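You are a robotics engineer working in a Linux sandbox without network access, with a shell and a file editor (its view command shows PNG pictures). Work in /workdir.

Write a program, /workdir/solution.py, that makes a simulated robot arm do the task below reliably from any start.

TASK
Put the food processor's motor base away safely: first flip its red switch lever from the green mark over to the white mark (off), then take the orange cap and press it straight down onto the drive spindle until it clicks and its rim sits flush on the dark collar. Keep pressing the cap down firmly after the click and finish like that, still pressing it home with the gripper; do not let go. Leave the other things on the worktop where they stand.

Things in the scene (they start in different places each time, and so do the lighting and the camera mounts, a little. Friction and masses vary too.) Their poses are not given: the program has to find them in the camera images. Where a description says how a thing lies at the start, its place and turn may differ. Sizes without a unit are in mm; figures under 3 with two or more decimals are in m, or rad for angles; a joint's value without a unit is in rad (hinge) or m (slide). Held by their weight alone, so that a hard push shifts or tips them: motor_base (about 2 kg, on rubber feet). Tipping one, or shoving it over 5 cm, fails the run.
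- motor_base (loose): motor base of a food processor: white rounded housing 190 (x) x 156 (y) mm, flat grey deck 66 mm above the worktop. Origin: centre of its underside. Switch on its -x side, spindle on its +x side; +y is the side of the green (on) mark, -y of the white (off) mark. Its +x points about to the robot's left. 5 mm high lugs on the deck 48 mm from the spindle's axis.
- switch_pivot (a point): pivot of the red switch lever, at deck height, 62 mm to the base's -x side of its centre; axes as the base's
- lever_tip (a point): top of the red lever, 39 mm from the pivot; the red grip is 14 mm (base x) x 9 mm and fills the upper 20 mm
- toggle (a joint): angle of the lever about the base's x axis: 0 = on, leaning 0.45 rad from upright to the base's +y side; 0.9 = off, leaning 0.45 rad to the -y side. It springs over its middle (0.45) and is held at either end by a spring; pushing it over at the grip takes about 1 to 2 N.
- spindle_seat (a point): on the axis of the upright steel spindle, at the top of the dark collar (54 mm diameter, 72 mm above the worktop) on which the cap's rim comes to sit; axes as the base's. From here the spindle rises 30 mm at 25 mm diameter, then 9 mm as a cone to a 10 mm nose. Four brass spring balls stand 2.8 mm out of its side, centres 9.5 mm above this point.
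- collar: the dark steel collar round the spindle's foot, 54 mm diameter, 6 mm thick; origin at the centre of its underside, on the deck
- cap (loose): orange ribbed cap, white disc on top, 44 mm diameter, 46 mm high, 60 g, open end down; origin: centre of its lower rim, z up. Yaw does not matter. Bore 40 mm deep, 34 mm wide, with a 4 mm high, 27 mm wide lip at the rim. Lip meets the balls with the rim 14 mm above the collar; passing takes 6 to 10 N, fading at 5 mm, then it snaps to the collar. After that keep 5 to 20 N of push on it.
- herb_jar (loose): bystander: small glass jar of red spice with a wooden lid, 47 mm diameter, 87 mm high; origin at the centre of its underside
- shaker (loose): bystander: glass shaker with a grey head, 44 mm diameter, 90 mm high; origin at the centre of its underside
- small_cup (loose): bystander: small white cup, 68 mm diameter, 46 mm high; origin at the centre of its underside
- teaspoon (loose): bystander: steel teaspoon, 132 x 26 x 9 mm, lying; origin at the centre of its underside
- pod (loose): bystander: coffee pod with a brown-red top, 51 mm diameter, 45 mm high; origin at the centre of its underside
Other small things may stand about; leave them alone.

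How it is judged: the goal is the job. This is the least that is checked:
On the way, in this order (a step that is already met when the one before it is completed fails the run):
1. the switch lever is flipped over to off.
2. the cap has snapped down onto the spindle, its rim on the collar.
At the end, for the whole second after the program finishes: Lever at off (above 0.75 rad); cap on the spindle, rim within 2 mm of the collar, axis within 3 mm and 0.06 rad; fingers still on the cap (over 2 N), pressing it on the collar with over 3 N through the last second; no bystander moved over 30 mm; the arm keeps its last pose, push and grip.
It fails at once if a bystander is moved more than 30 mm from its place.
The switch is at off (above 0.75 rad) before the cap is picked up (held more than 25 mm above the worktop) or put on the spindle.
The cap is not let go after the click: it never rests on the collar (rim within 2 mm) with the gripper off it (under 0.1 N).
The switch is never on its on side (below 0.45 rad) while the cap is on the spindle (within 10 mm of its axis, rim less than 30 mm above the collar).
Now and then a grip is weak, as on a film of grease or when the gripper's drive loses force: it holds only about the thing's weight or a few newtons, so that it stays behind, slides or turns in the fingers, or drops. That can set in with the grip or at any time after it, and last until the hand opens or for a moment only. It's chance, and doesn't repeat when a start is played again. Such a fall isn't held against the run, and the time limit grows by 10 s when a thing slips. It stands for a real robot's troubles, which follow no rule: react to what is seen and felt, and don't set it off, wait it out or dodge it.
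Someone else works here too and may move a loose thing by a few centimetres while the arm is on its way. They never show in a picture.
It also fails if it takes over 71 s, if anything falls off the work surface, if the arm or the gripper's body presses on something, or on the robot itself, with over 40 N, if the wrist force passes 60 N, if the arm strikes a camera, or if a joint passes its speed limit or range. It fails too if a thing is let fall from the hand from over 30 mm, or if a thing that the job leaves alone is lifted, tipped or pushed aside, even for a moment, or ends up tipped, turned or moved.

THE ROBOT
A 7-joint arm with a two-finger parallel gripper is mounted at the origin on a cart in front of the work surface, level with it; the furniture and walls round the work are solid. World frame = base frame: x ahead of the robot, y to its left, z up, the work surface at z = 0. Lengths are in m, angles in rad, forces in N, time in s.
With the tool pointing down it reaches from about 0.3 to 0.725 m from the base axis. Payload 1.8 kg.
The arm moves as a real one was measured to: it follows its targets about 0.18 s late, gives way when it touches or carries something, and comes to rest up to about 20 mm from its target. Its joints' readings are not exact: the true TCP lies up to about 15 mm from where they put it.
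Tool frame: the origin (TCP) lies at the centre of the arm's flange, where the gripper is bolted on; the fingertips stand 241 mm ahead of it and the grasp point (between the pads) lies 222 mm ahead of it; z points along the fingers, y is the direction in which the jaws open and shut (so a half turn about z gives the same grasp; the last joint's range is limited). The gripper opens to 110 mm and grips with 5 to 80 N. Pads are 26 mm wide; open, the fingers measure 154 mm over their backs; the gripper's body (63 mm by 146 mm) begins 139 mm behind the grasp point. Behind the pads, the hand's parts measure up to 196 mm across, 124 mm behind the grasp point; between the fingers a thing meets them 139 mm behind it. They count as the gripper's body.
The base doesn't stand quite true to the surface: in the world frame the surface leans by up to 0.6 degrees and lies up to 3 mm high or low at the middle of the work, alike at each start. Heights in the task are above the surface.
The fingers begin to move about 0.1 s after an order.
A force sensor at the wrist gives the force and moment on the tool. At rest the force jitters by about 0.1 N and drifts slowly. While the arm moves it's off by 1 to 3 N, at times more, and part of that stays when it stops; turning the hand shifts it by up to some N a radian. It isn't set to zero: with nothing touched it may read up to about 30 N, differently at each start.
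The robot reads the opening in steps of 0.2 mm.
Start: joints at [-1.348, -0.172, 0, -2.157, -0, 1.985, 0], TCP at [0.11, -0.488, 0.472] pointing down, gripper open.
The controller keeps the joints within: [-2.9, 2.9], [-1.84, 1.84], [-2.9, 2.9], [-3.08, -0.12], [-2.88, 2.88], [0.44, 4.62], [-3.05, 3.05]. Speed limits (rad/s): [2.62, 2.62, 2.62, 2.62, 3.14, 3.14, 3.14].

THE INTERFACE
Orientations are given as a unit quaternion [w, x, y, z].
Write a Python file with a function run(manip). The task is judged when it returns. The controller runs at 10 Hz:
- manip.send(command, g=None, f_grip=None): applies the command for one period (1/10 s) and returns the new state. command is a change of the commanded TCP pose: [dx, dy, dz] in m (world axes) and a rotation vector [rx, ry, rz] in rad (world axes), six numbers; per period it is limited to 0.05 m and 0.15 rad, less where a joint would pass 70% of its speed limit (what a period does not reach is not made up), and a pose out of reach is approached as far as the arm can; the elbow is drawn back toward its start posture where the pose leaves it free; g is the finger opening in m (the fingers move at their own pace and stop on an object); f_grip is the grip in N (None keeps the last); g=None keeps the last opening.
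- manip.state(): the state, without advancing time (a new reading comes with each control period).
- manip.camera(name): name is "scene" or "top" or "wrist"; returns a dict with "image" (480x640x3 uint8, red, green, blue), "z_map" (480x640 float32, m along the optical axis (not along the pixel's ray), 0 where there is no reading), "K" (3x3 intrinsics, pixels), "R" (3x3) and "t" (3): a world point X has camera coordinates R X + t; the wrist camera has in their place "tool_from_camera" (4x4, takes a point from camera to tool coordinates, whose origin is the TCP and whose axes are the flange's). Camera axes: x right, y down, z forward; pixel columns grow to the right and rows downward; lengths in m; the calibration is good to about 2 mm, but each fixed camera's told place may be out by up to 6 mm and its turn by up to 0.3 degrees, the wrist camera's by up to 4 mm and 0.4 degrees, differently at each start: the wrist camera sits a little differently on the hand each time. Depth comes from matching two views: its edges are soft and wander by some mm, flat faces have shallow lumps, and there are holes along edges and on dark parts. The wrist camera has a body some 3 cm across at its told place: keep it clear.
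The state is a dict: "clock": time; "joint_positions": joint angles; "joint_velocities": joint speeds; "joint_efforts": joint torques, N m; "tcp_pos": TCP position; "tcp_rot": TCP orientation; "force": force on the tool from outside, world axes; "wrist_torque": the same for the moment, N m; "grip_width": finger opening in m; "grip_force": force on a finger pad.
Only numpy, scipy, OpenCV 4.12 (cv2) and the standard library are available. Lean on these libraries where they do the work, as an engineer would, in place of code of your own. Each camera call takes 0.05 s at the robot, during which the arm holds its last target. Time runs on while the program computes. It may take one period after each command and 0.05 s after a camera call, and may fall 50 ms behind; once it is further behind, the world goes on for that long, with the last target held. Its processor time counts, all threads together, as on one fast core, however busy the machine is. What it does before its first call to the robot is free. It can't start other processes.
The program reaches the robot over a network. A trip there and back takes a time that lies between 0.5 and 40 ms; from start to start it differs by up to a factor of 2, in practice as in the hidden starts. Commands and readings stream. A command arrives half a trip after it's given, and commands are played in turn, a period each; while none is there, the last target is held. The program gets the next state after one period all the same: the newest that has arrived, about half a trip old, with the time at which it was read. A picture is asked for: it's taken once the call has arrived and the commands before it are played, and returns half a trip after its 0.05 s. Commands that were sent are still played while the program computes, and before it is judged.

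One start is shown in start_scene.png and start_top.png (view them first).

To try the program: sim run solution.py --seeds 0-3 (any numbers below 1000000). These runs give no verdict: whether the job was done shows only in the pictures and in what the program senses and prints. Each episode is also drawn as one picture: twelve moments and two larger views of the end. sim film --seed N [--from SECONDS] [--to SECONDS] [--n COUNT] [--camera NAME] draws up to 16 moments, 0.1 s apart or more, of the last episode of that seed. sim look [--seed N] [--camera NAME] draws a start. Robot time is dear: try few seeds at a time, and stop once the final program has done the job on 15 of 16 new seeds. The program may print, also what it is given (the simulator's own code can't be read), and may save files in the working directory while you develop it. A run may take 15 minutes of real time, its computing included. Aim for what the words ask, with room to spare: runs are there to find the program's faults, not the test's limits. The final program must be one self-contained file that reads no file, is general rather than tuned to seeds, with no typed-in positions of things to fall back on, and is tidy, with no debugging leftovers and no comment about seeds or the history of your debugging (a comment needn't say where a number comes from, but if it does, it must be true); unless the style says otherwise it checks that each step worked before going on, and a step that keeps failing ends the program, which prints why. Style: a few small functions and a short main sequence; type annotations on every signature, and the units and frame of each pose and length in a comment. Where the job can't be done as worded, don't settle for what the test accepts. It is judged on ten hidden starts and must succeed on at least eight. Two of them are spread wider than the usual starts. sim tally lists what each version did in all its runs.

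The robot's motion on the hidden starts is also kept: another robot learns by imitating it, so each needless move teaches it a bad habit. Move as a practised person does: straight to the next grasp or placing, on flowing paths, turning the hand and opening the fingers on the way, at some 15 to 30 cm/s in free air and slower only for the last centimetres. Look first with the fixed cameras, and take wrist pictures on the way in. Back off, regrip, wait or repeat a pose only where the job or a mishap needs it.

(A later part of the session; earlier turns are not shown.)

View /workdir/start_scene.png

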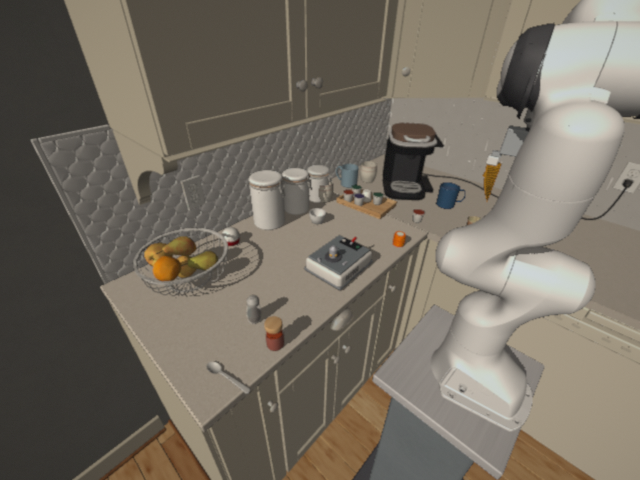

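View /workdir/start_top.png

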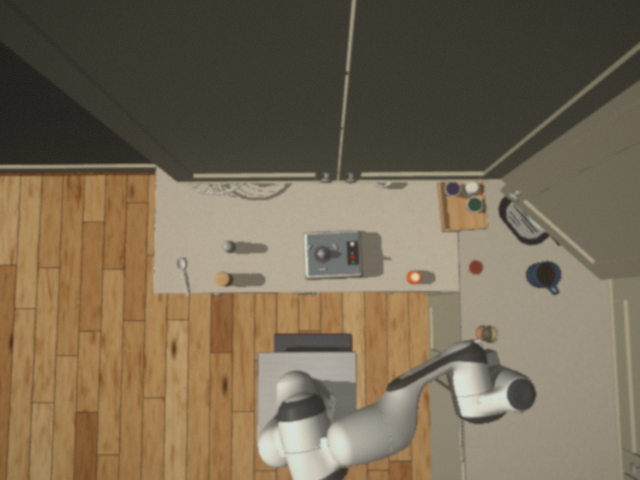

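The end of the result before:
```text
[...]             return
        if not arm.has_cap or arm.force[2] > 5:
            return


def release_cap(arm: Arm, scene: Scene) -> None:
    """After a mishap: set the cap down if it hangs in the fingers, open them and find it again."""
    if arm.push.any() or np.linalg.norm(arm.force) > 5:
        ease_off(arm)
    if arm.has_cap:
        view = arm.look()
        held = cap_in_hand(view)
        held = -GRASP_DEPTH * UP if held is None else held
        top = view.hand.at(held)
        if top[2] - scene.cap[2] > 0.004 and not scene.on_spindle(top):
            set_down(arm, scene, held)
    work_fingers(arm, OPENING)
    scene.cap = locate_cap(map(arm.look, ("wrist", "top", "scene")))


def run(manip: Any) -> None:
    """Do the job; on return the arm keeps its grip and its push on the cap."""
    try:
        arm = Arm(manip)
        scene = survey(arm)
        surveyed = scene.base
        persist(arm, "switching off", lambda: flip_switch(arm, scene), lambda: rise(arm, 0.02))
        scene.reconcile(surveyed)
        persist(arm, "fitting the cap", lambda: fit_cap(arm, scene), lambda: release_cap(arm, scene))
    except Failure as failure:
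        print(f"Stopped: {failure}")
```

```bash
cd /workdir && sim run solution.py --seeds 112-115 2>&1 | tail -40; sed -n 305,530p solution.py
```

View /workdir/pics/film_49_108.png

```text
seed 112: ran (12.96 s, 0.78 s of it while the program computed)
  peaks (forces smoothed over 0.04 s; joint_speed as a share of its limit): {'wrist_N': 13.72, 'joint_speed': 0.35}
  printed:
    4.9 s: switching off: done
    11.7 s: fitting the cap: done
seed 113: ran (12.63 s, 0.65 s of it while the program computed)
  peaks (forces smoothed over 0.04 s; joint_speed as a share of its limit): {'wrist_N': 14.85, 'joint_speed': 0.29}
  printed:
    4.7 s: switching off: done
    11.3 s: fitting the cap: done
seed 114: ran (14.31 s, 1.27 s of it while the program computed)
  peaks (forces smoothed over 0.04 s; joint_speed as a share of its limit): {'wrist_N': 15.4, 'joint_speed': 0.26}
  printed:
    5.2 s: switching off: done
    13.0 s: fitting the cap: done
seed 115: ran (12.9 s, 1.23 s of it while the program computed)
  peaks (forces smoothed over 0.04 s; joint_speed as a share of its limit): {'wrist_N': 16.22, 'joint_speed': 0.23}
  printed:
    5.1 s: switching off: done
    11.6 s: fitting the cap: done
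seed 112 drawn, picture: /workdir/pics/film_53_112.png
seed 113 drawn, picture: /workdir/pics/film_53_113.png
seed 114 drawn, picture: /workdir/pics/film_53_114.png
seed 115 drawn, picture: /workdir/pics/film_53_115.png
4 run

def homing(gap: Array, top_speed: float, acceleration: float = ACCELERATION) -> Array:
    """The velocity (m/s or rad/s) that closes a gap (m or rad) and brakes smoothly into its end."""
    return limited(gap / 0.15, min(top_speed, np.sqrt(acceleration * np.linalg.norm(gap))))


def difference(pose: Pose, origin: Pose) -> Array:
    """Shift (m) and rotation vector (rad) from origin to pose, in their common outer frame."""
    return np.concatenate([pose.pos - origin.pos, (pose.rot * origin.rot.inv()).as_rotvec()])


def nudged(pose: Pose, change: Array) -> Pose:
    """The pose after a shift (m) and a rotation vector (rad), both in its outer frame."""
    return Pose(pose.pos + change[:3], Rotation.from_rotvec(change[3:]) * pose.rot)


def jacobian(joints: Array) -> Array:
    """Flange velocity and spin (m/s, rad/s, world axes) per joint speed, at joint angles (rad)."""
    frames = [flat(0, 0)]
    for (a, d, alpha), angle in zip(LINKS, joints):
        link = Pose(np.array([a, 0, 0]), Rotation.from_euler("x", alpha))
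        frames.append(frames[-1] * link * flat(0, 0, d, angle))
    axes = np.array([frame.rot.apply(UP) for frame in frames[1:]])
    levers = np.array([frames[-1].pos - frame.pos for frame in frames[1:]])
    return np.hstack([np.cross(axes, levers), axes]).T


class Arm:
    """Leads the hand along a smooth plan, making up for the arm's friction and sag."""

    def __init__(self, manip: Any) -> None:
        self.manip = manip
        self.mount = wrist_mount(manip.camera("wrist"))  # hand frame
        self.state = manip.state()
        self.plan = self.hand  # world frame
        self.command = self.hand * flat(0, 0, -FLANGE_TO_GRASP)  # the flange's, world frame
        self.past = deque([(self.clock - 1, self.plan), (self.clock, self.plan)], maxlen=6)
        self.velocity, self.spin = np.zeros(3), np.zeros(3)  # m/s, rad/s, world axes
        self.error, self.trim = np.zeros(6), np.zeros(6)  # m and rad, world axes
        self.sliding = np.zeros(7)  # -1 to 1: the way each joint's friction is being overcome
        self.push = np.zeros(3)  # N, world axes: force for the hand to exert
        self.tare = np.array(self.state["force"])  # N, world axes: the reading with nothing touched
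        self.opening = OPENING  # m

    @property
    def hand(self) -> Pose:
        """The hand's pose (world frame) by the joint readings."""
        rot = Rotation.from_quat(self.state["tcp_rot"], scalar_first=True)
        return Pose(np.array(self.state["tcp_pos"]), rot) * flat(0, 0, FLANGE_TO_GRASP)

    @property
    def clock(self) -> float:
        """Time (s) of the latest state."""
        return float(self.state["clock"])

    @property
    def force(self) -> Array:
        """Contact force on the hand (N, world axes)."""
        return self.state["force"] - self.tare

    @property
    def has_cap(self) -> bool:
        """Whether the closing fingers are stopped at about the cap's width."""
        return self.opening == 0 and abs(self.state["grip_width"] - 2 * CAP_RADIUS) < 0.008

    @property
    def grips_firmly(self) -> bool:
        """Whether the fingers also squeeze it with a good part of the ordered force."""
        return self.has_cap and self.state["grip_force"] > GRIP_FORCE / 3

    def step(self, velocity: Array, facing: Rotation, touching: bool = False) -> None:
        """One period toward a velocity (m/s) and an orientation (world frame).

        While touching, the hand is left to give way instead of being brought back to the plan.
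        """
        span = min(PERIOD + self.clock - self.past[-1][0], 0.14)  # s, makes up for a picture's pause
        speed_up = limited(velocity - self.velocity, ACCELERATION * span)
        self.velocity += speed_up
        spin = homing((facing * self.plan.rot.inv()).as_rotvec(), SPIN, SPIN_UP)
        self.spin += limited(spin - self.spin, SPIN_UP * span)
        twist = np.concatenate([self.velocity, self.spin])
        self.plan = nudged(self.plan, twist * span)
        error = np.zeros(6) if touching else self.error
        self.trim = np.clip(self.trim + 0.05 * error, -0.04, 0.04)
        lead = np.pad(0.3 * error[:3] + 0.05 * speed_up, (0, 3))  # m, world axes
        flange = nudged(self.plan, self.trim + lead) * flat(0, 0, -FLANGE_TO_GRASP)
        command = nudged(flange, self.deflection(twist + 0.65 * error))
        change = difference(command, self.command)
        change = np.concatenate([limited(change[:3], 0.05), limited(change[3:], 0.15)])  # the controller's limits
        self.state = self.manip.send(change, g=self.opening, f_grip=GRIP_FORCE)
        self.command = nudged(self.command, change)
        self.past.append((self.clock, self.plan))
        self.error = difference(self.planned_at(self.clock - LAG), self.hand)
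        if not touching:
            self.tare += limited(0.25 * self.force, 0.4)  # follows the sensor's drift, but not a contact

    def deflection(self, twist: Array) -> Array:
        """How far (m and rad, world axes) the flange's target must lead to exert self.push and
        to overcome the joints' friction against a motion of the hand (m/s and rad/s, world axes)."""
        J, speeds = jacobian(self.state["joint_positions"]), self.state["joint_velocities"]
        lever = self.plan.rot.apply(FLANGE_TO_GRASP * UP)
        flange_twist = twist - np.pad(np.cross(twist[3:], lever), (0, 3))
        speeds = speeds + np.linalg.pinv(J) @ (flange_twist - J @ speeds)
        self.sliding = np.clip(0.87 * self.sliding + speeds / 0.035, -1, 1)  # builds up with speed, fades at rest
        torque = JOINT_FRICTION * self.sliding + J.T @ np.concatenate([self.push, np.cross(lever, self.push)])
        return J @ np.linalg.solve(JOINT_STIFFNESS + J.T @ FLANGE_STIFFNESS @ J, torque)

    def planned_at(self, time: float) -> Pose:
        """Where the plan (world frame) stood at a recent time (s)."""
        place = np.interp(time, [stamp for stamp, _ in self.past], range(len(self.past)))
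        index = min(int(place), len(self.past) - 2)
        return self.past[index][1].toward(self.past[index + 1][1], place - index)

    def look(self, name: str = "wrist") -> View:
        """A picture from a camera; it is taken 0.05 s before the state that follows it."""
        before, then = self.hand, self.clock
        shot = self.manip.camera(name)
        self.state = self.manip.state()
        hand = self.hand.toward(before, 0.05 / max(self.clock - then, 0.05))
        if name == "wrist":
            return View(shot, hand * self.mount, hand)
        return View(shot, Pose(shot["t"], Rotation.from_matrix(shot["R"])).inv(), hand)


@dataclass
class Scene:
    """What is known of the things on the worktop."""
    worktop: Pose  # world frame, by the latest picture
    base: Pose  # world frame
    cap: Array  # m, world frame: centre of its top, where it last stood
    clutter: Array  # m, worktop frame: points on all that stands up, except the base and the cap
    overhang: Array  # m, worktop frame: points on the furniture behind the work, at wrist height
    pitch: float = 0.0  # rad, the hand's lean from the held cap's axis (see pointing_down)

    @property
    def up(self) -> Array:
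        """The worktop's normal (world axes)."""
        return self.worktop.rot.apply(UP)

    def obstacles(self) -> Array:
        """Points (m, worktop frame) on the clutter and on the base."""
        return np.vstack([self.clutter, (self.worktop.inv() * self.base).at(BASE_OUTLINE)])

    def height(self, point: Array) -> float:
        """Height (m) of a point (m, world frame) above the worktop."""
        return float(self.worktop.inv().at(point)[2])

    def off_seat(self, cap: Array) -> Array:
        """How far (m, base axes) the rim is from the seat, for a cap whose top is at cap (m, world frame)."""
        return self.base.inv().at(cap) - SEAT - CAP_HEIGHT * UP

    def on_spindle(self, cap: Array) -> bool:
        """Whether a cap whose top is at cap (m, world frame) is over the spindle's shank."""
        off = self.off_seat(cap)
        return np.linalg.norm(off[:2]) < 0.008 and off[2] < 0.022

    def update_base(self, view: View) -> bool:
        """Take the base's pose from a wrist picture; False if it could not be made out."""
        base = find_base(view, self.base)
        if base is not None:
            self.worktop, self.base = view.worktop, base
        return base is not None

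    def reconcile(self, surveyed: Pose) -> None:
        """Carry the shift of the base since its surveyed pose (world frame) over to the other things,
        if it is small enough to be the difference between the top camera and the joint readings."""
        shift = self.base.pos - surveyed.pos
        if np.linalg.norm(shift[:2]) < 0.022:  # m
            self.cap = self.cap + shift
            self.clutter, self.overhang = self.clutter + shift * [1, 1, 0], self.overhang + shift


@dataclass(frozen=True)
class Funnel:
    """How the hand comes down on a goal."""
    entry: float  # m above the goal, below which the hand must be in line with it
    play: float  # m, how far off that line it may be
    speed: float  # m/s below the entry
    reach: float = GRASP_TO_TIP  # m that the hand, or what it holds, reaches below the grasp point


def locate_cap(views: Iterable[View]) -> Array:
    """The top (m, world frame) of the cap standing on the worktop or the base, in the first view to show it."""
    for view in views:
        for level in (0.0, SEAT[2]):
            cap = find_cap(view, view.worktop.at((level + CAP_HEIGHT) * UP), 0.75)
            if cap is not None:
                return cap
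    raise Failure("no camera sees the cap standing upright; it may have tipped over or fallen off")


def survey(arm: Arm) -> Scene:
    """Find the base, the cap and whatever else stands about with the fixed cameras."""
    top = arm.look("top")
    base = spot_base(top)
    cap = locate_cap(top if name == "top" else arm.look(name) for name in ("top", "scene"))
    heights = cv2.medianBlur(np.nan_to_num(top.points[..., 2]), 3)
    points = top.points[(heights > 0.018) & (np.abs(top.points[..., 2] - heights) < 0.02)]
    on_cap = np.linalg.norm(points[:, :2] - cap[:2], axis=1) < CAP_RADIUS + 0.010
    on_base = np.all(np.abs(base.inv().at(points)[:, :2]) < HOUSING / 2 + 0.010, axis=1)
    clutter = points[(points[:, 2] < 0.18) & ~on_cap & ~on_base]
    overhang = points[(np.abs(points[:, 2] - 0.55) < 0.1) & (points[:, 0] > base.pos[0])]
    return Scene(top.worktop, base, cap, clutter, overhang)


def glide(arm: Arm, scene: Scene, goal: Pose, funnel: Funnel, may_enter: bool = True) -> bool:
    """One period of a flowing move over the obstacles and down on goal (world frame); True on arrival."""
    axis, gap = scene.up, goal.pos - arm.plan.pos
    above = -gap @ axis  # m
    across = gap + above * axis  # m, world axes
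    distance = np.linalg.norm(across)
    in_line = distance < funnel.play and (goal.rot * arm.plan.rot.inv()).magnitude() < 0.1
    on_track = distance + np.linalg.norm(arm.error[:2]) < funnel.play or above < funnel.entry - 0.005
    facing = goal.rot
    if may_enter and in_line and on_track:
        velocity = homing(across, SPEED) + homing(-above * axis, max(funnel.speed, (above - funnel.entry) / 0.2))
    else:
        obstacles, heading = scene.obstacles(), across[:2] / max(distance, 1e-9)
        offsets = obstacles[:, :2] - arm.plan.pos[:2]
        ahead = np.clip(offsets @ heading, 0, distance)  # m along the way; the corridor is 75 mm to each side
        in_way = (np.linalg.norm(offsets - ahead[:, None] * heading, axis=1) < 0.075) & (distance > 0.02)
        needs = obstacles[in_way, 2] + HEADROOM + funnel.reach - scene.height(goal.pos)  # m above the goal
        ahead, needs = np.append(ahead[in_way], distance), np.append(needs, funnel.entry)
        free_run = max(ahead[needs > above + HEADROOM / 2].min(initial=np.inf) - 0.05, 0.0)  # m
        level = needs.max() + min(0.4 * distance, max(0.015, above - needs.max()))  # m above the goal
        velocity = homing(limited(across, free_run), SPEED) + homing((level - above) * axis, SPEED)
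```

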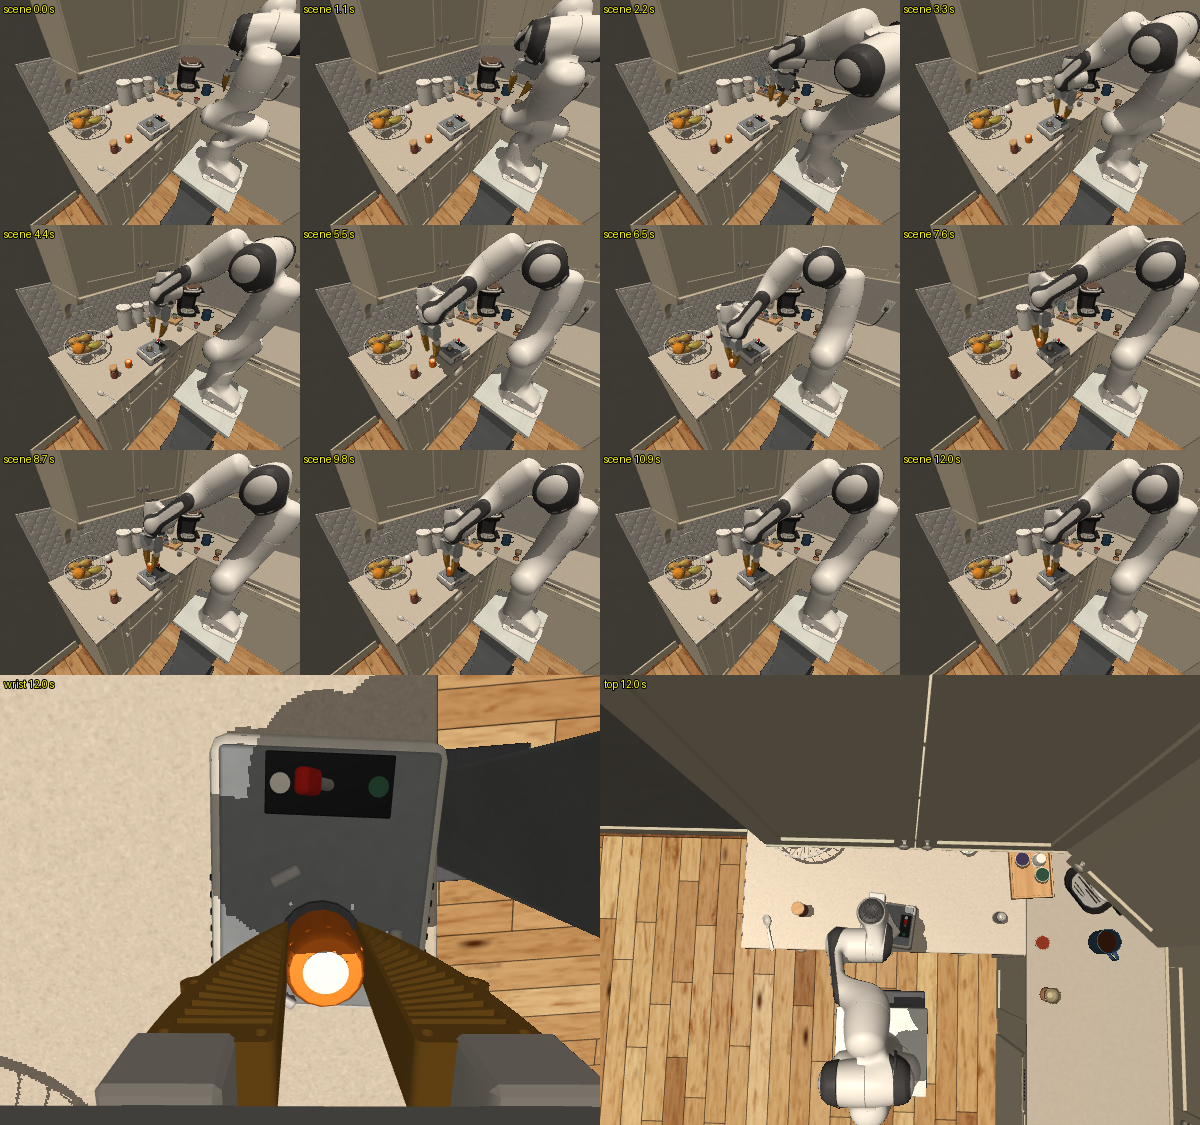

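```bash
cd /workdir && python3 - <<'E'
import cv2,glob,numpy as np
t=[]
for s in range(100,116):
    f=sorted(glob.glob(f'pics/film_*_{s}.png'))[-1]
    im=cv2.imread(f)[675:,:600]
    im=cv2.resize(im[20:400,100:520],(360,326))
    cv2.putText(im,str(s),(5,20),0,0.7,(255,0,0),2)
    t.append(im)
cv2.imwrite('ends.png',np.vstack([np.hstack(t[i:i+4]) for i in range(0,16,4)]))
E
sim tally
```

View /workdir/ends.png

```text
versions 1-4: 12 runs
version 5, dev.py: 3 runs, on seeds 3-5; peak wrist force 17 N, highest fall 0 mm, largest shift of a thing to be left alone 0 mm
version 6, dev.py: 7 runs, on seeds 1,6-11; peak wrist force 18 N, highest fall 0 mm, largest shift of a thing to be left alone 0 mm
version 7, dev_stay.py: 1 runs, on seeds 12; peak wrist force 12 N, highest fall 0 mm, largest shift of a thing to be left alone 0 mm
version 8, dev_drop.py: 1 runs, on seeds 13; peak wrist force 15 N, highest fall 29 mm, largest shift of a thing to be left alone 0 mm
version 9, dev_slide.py: 1 runs, on seeds 14; peak wrist force 12 N, highest fall 0 mm, largest shift of a thing to be left alone 0 mm
version 10, dev_late.py: 1 runs, on seeds 15; peak wrist force 14 N, highest fall 0 mm, largest shift of a thing to be left alone 0 mm
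version 11, dev_weak.py: 1 runs, on seeds 16; peak wrist force 14 N, highest fall 0 mm, largest shift of a thing to be left alone 0 mm
version 12, dev_drop.py: 4 runs, on seeds 17-20; peak wrist force 4 N, highest fall 743 mm, largest shift of a thing to be left alone 0 mm
version 13, dev.py: 4 runs, on seeds 20-23; peak wrist force 17 N, highest fall 0 mm, largest shift of a thing to be left alone 0 mm
version 14, dev_weak.py: 1 runs, on seeds 24; peak wrist force 14 N, highest fall 0 mm, largest shift of a thing to be left alone 0 mm
version 15, dev_lean.py: 1 runs, on seeds 25; peak wrist force 13 N, highest fall 0 mm, largest shift of a thing to be left alone 0 mm
version 16, solution.py as it stands: 16 runs, on seeds 100-115; peak wrist force 17 N, highest fall 0 mm, largest shift of a thing to be left alone 0 mm
```

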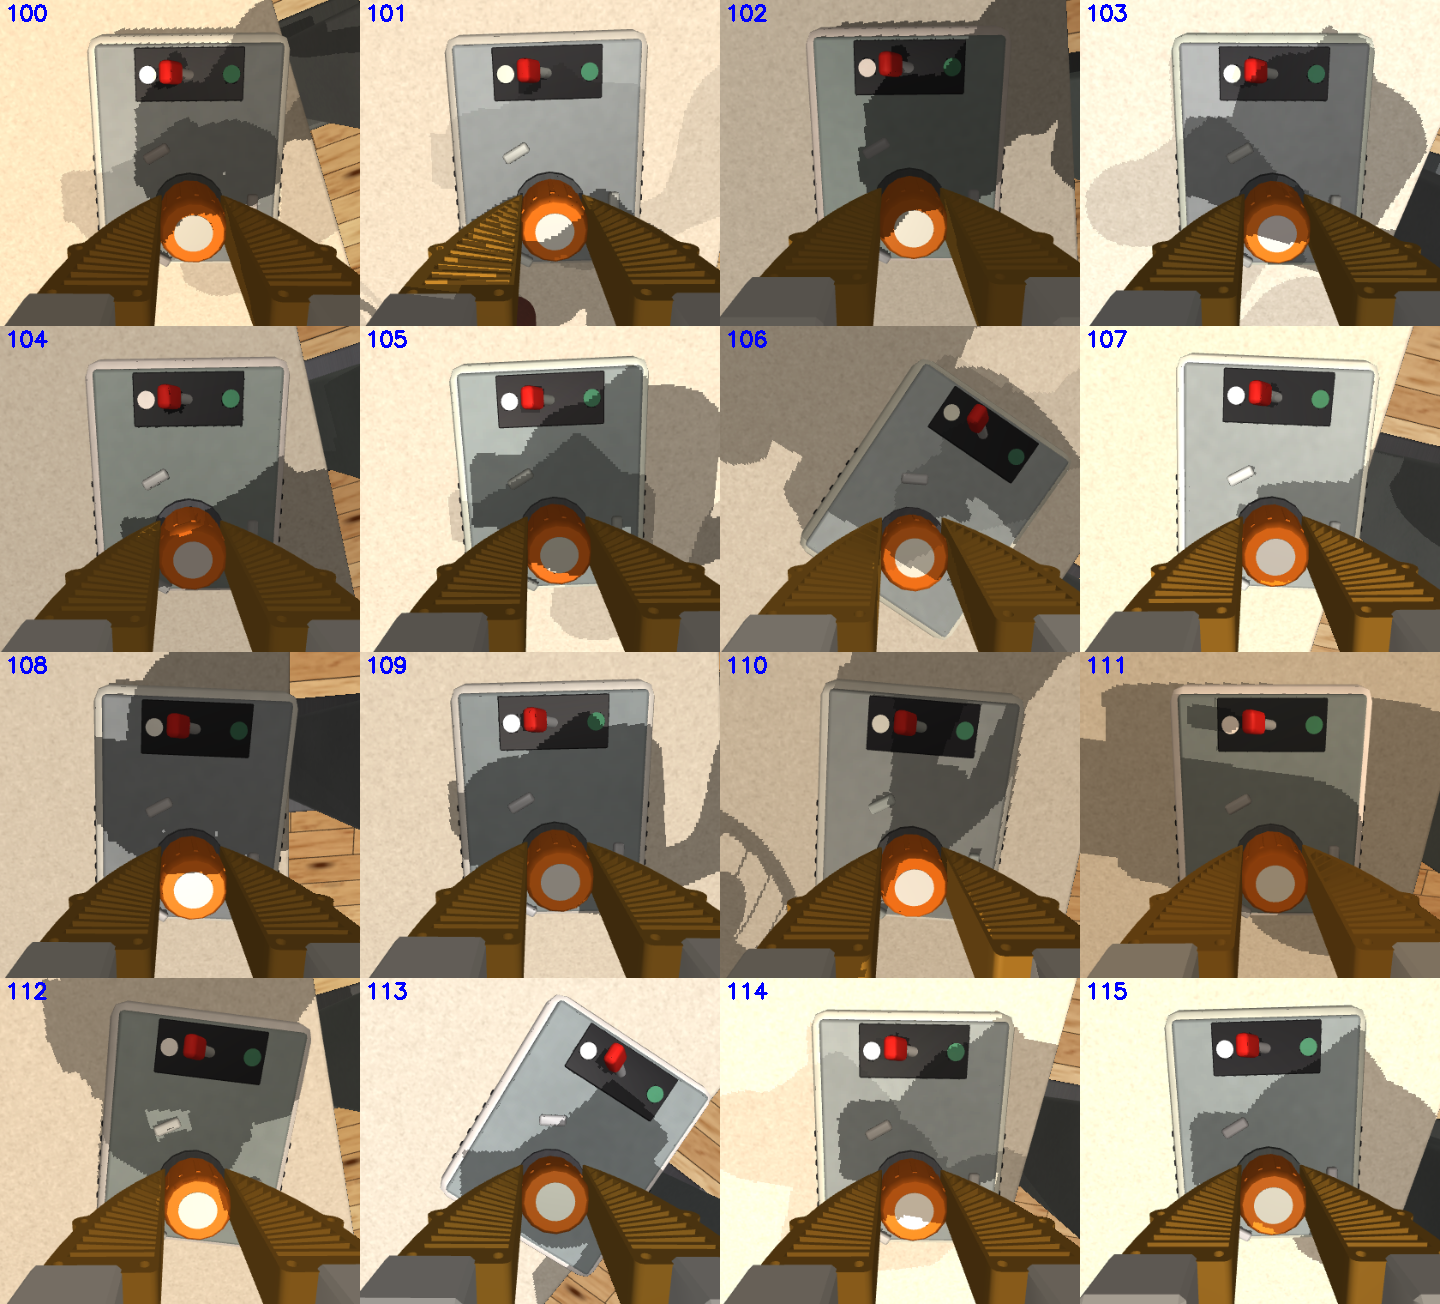

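```bash
cd /workdir && python3 -m py_compile solution.py && grep -nE "dbg|seed|open\(|pickle|np\.load|np\.save" solution.py; echo "grep rc $?"; ls -tr *.py; ls -tr pics | head -20
```

```text
grep rc 1
grab.py
v.py
v2.py
v3.py
probe1.py
a1.py
a2.py
t1.py
part1.py
t2.py
harness.py
ident.py
model.py
bed.py
opt.py
show.py
sumr.py
t3.py
t4.py
dev_stay.py
dev_slide.py
dev_late.py
show2.py
inject.py
dev_drop.py
t5.py
t6.py
replay.py
t7.py
dev.py
dev_weak.py
dev_lean.py
src.py
solution.py
film_9_1.png
film_10_1.png
film_12_1.png
film_12_2.png
film_15_3.png
film_15_4.png
film_15_5.png
film_21_6.png
film_21_7.png
film_21_8.png
film_21_9.png
film_21_10.png
film_21_11.png
film_22_1.png
film_23_12.png
film_24_13.png
film_25_14.png
film_26_15.png
film_27_16.png
film_31_17.png
```

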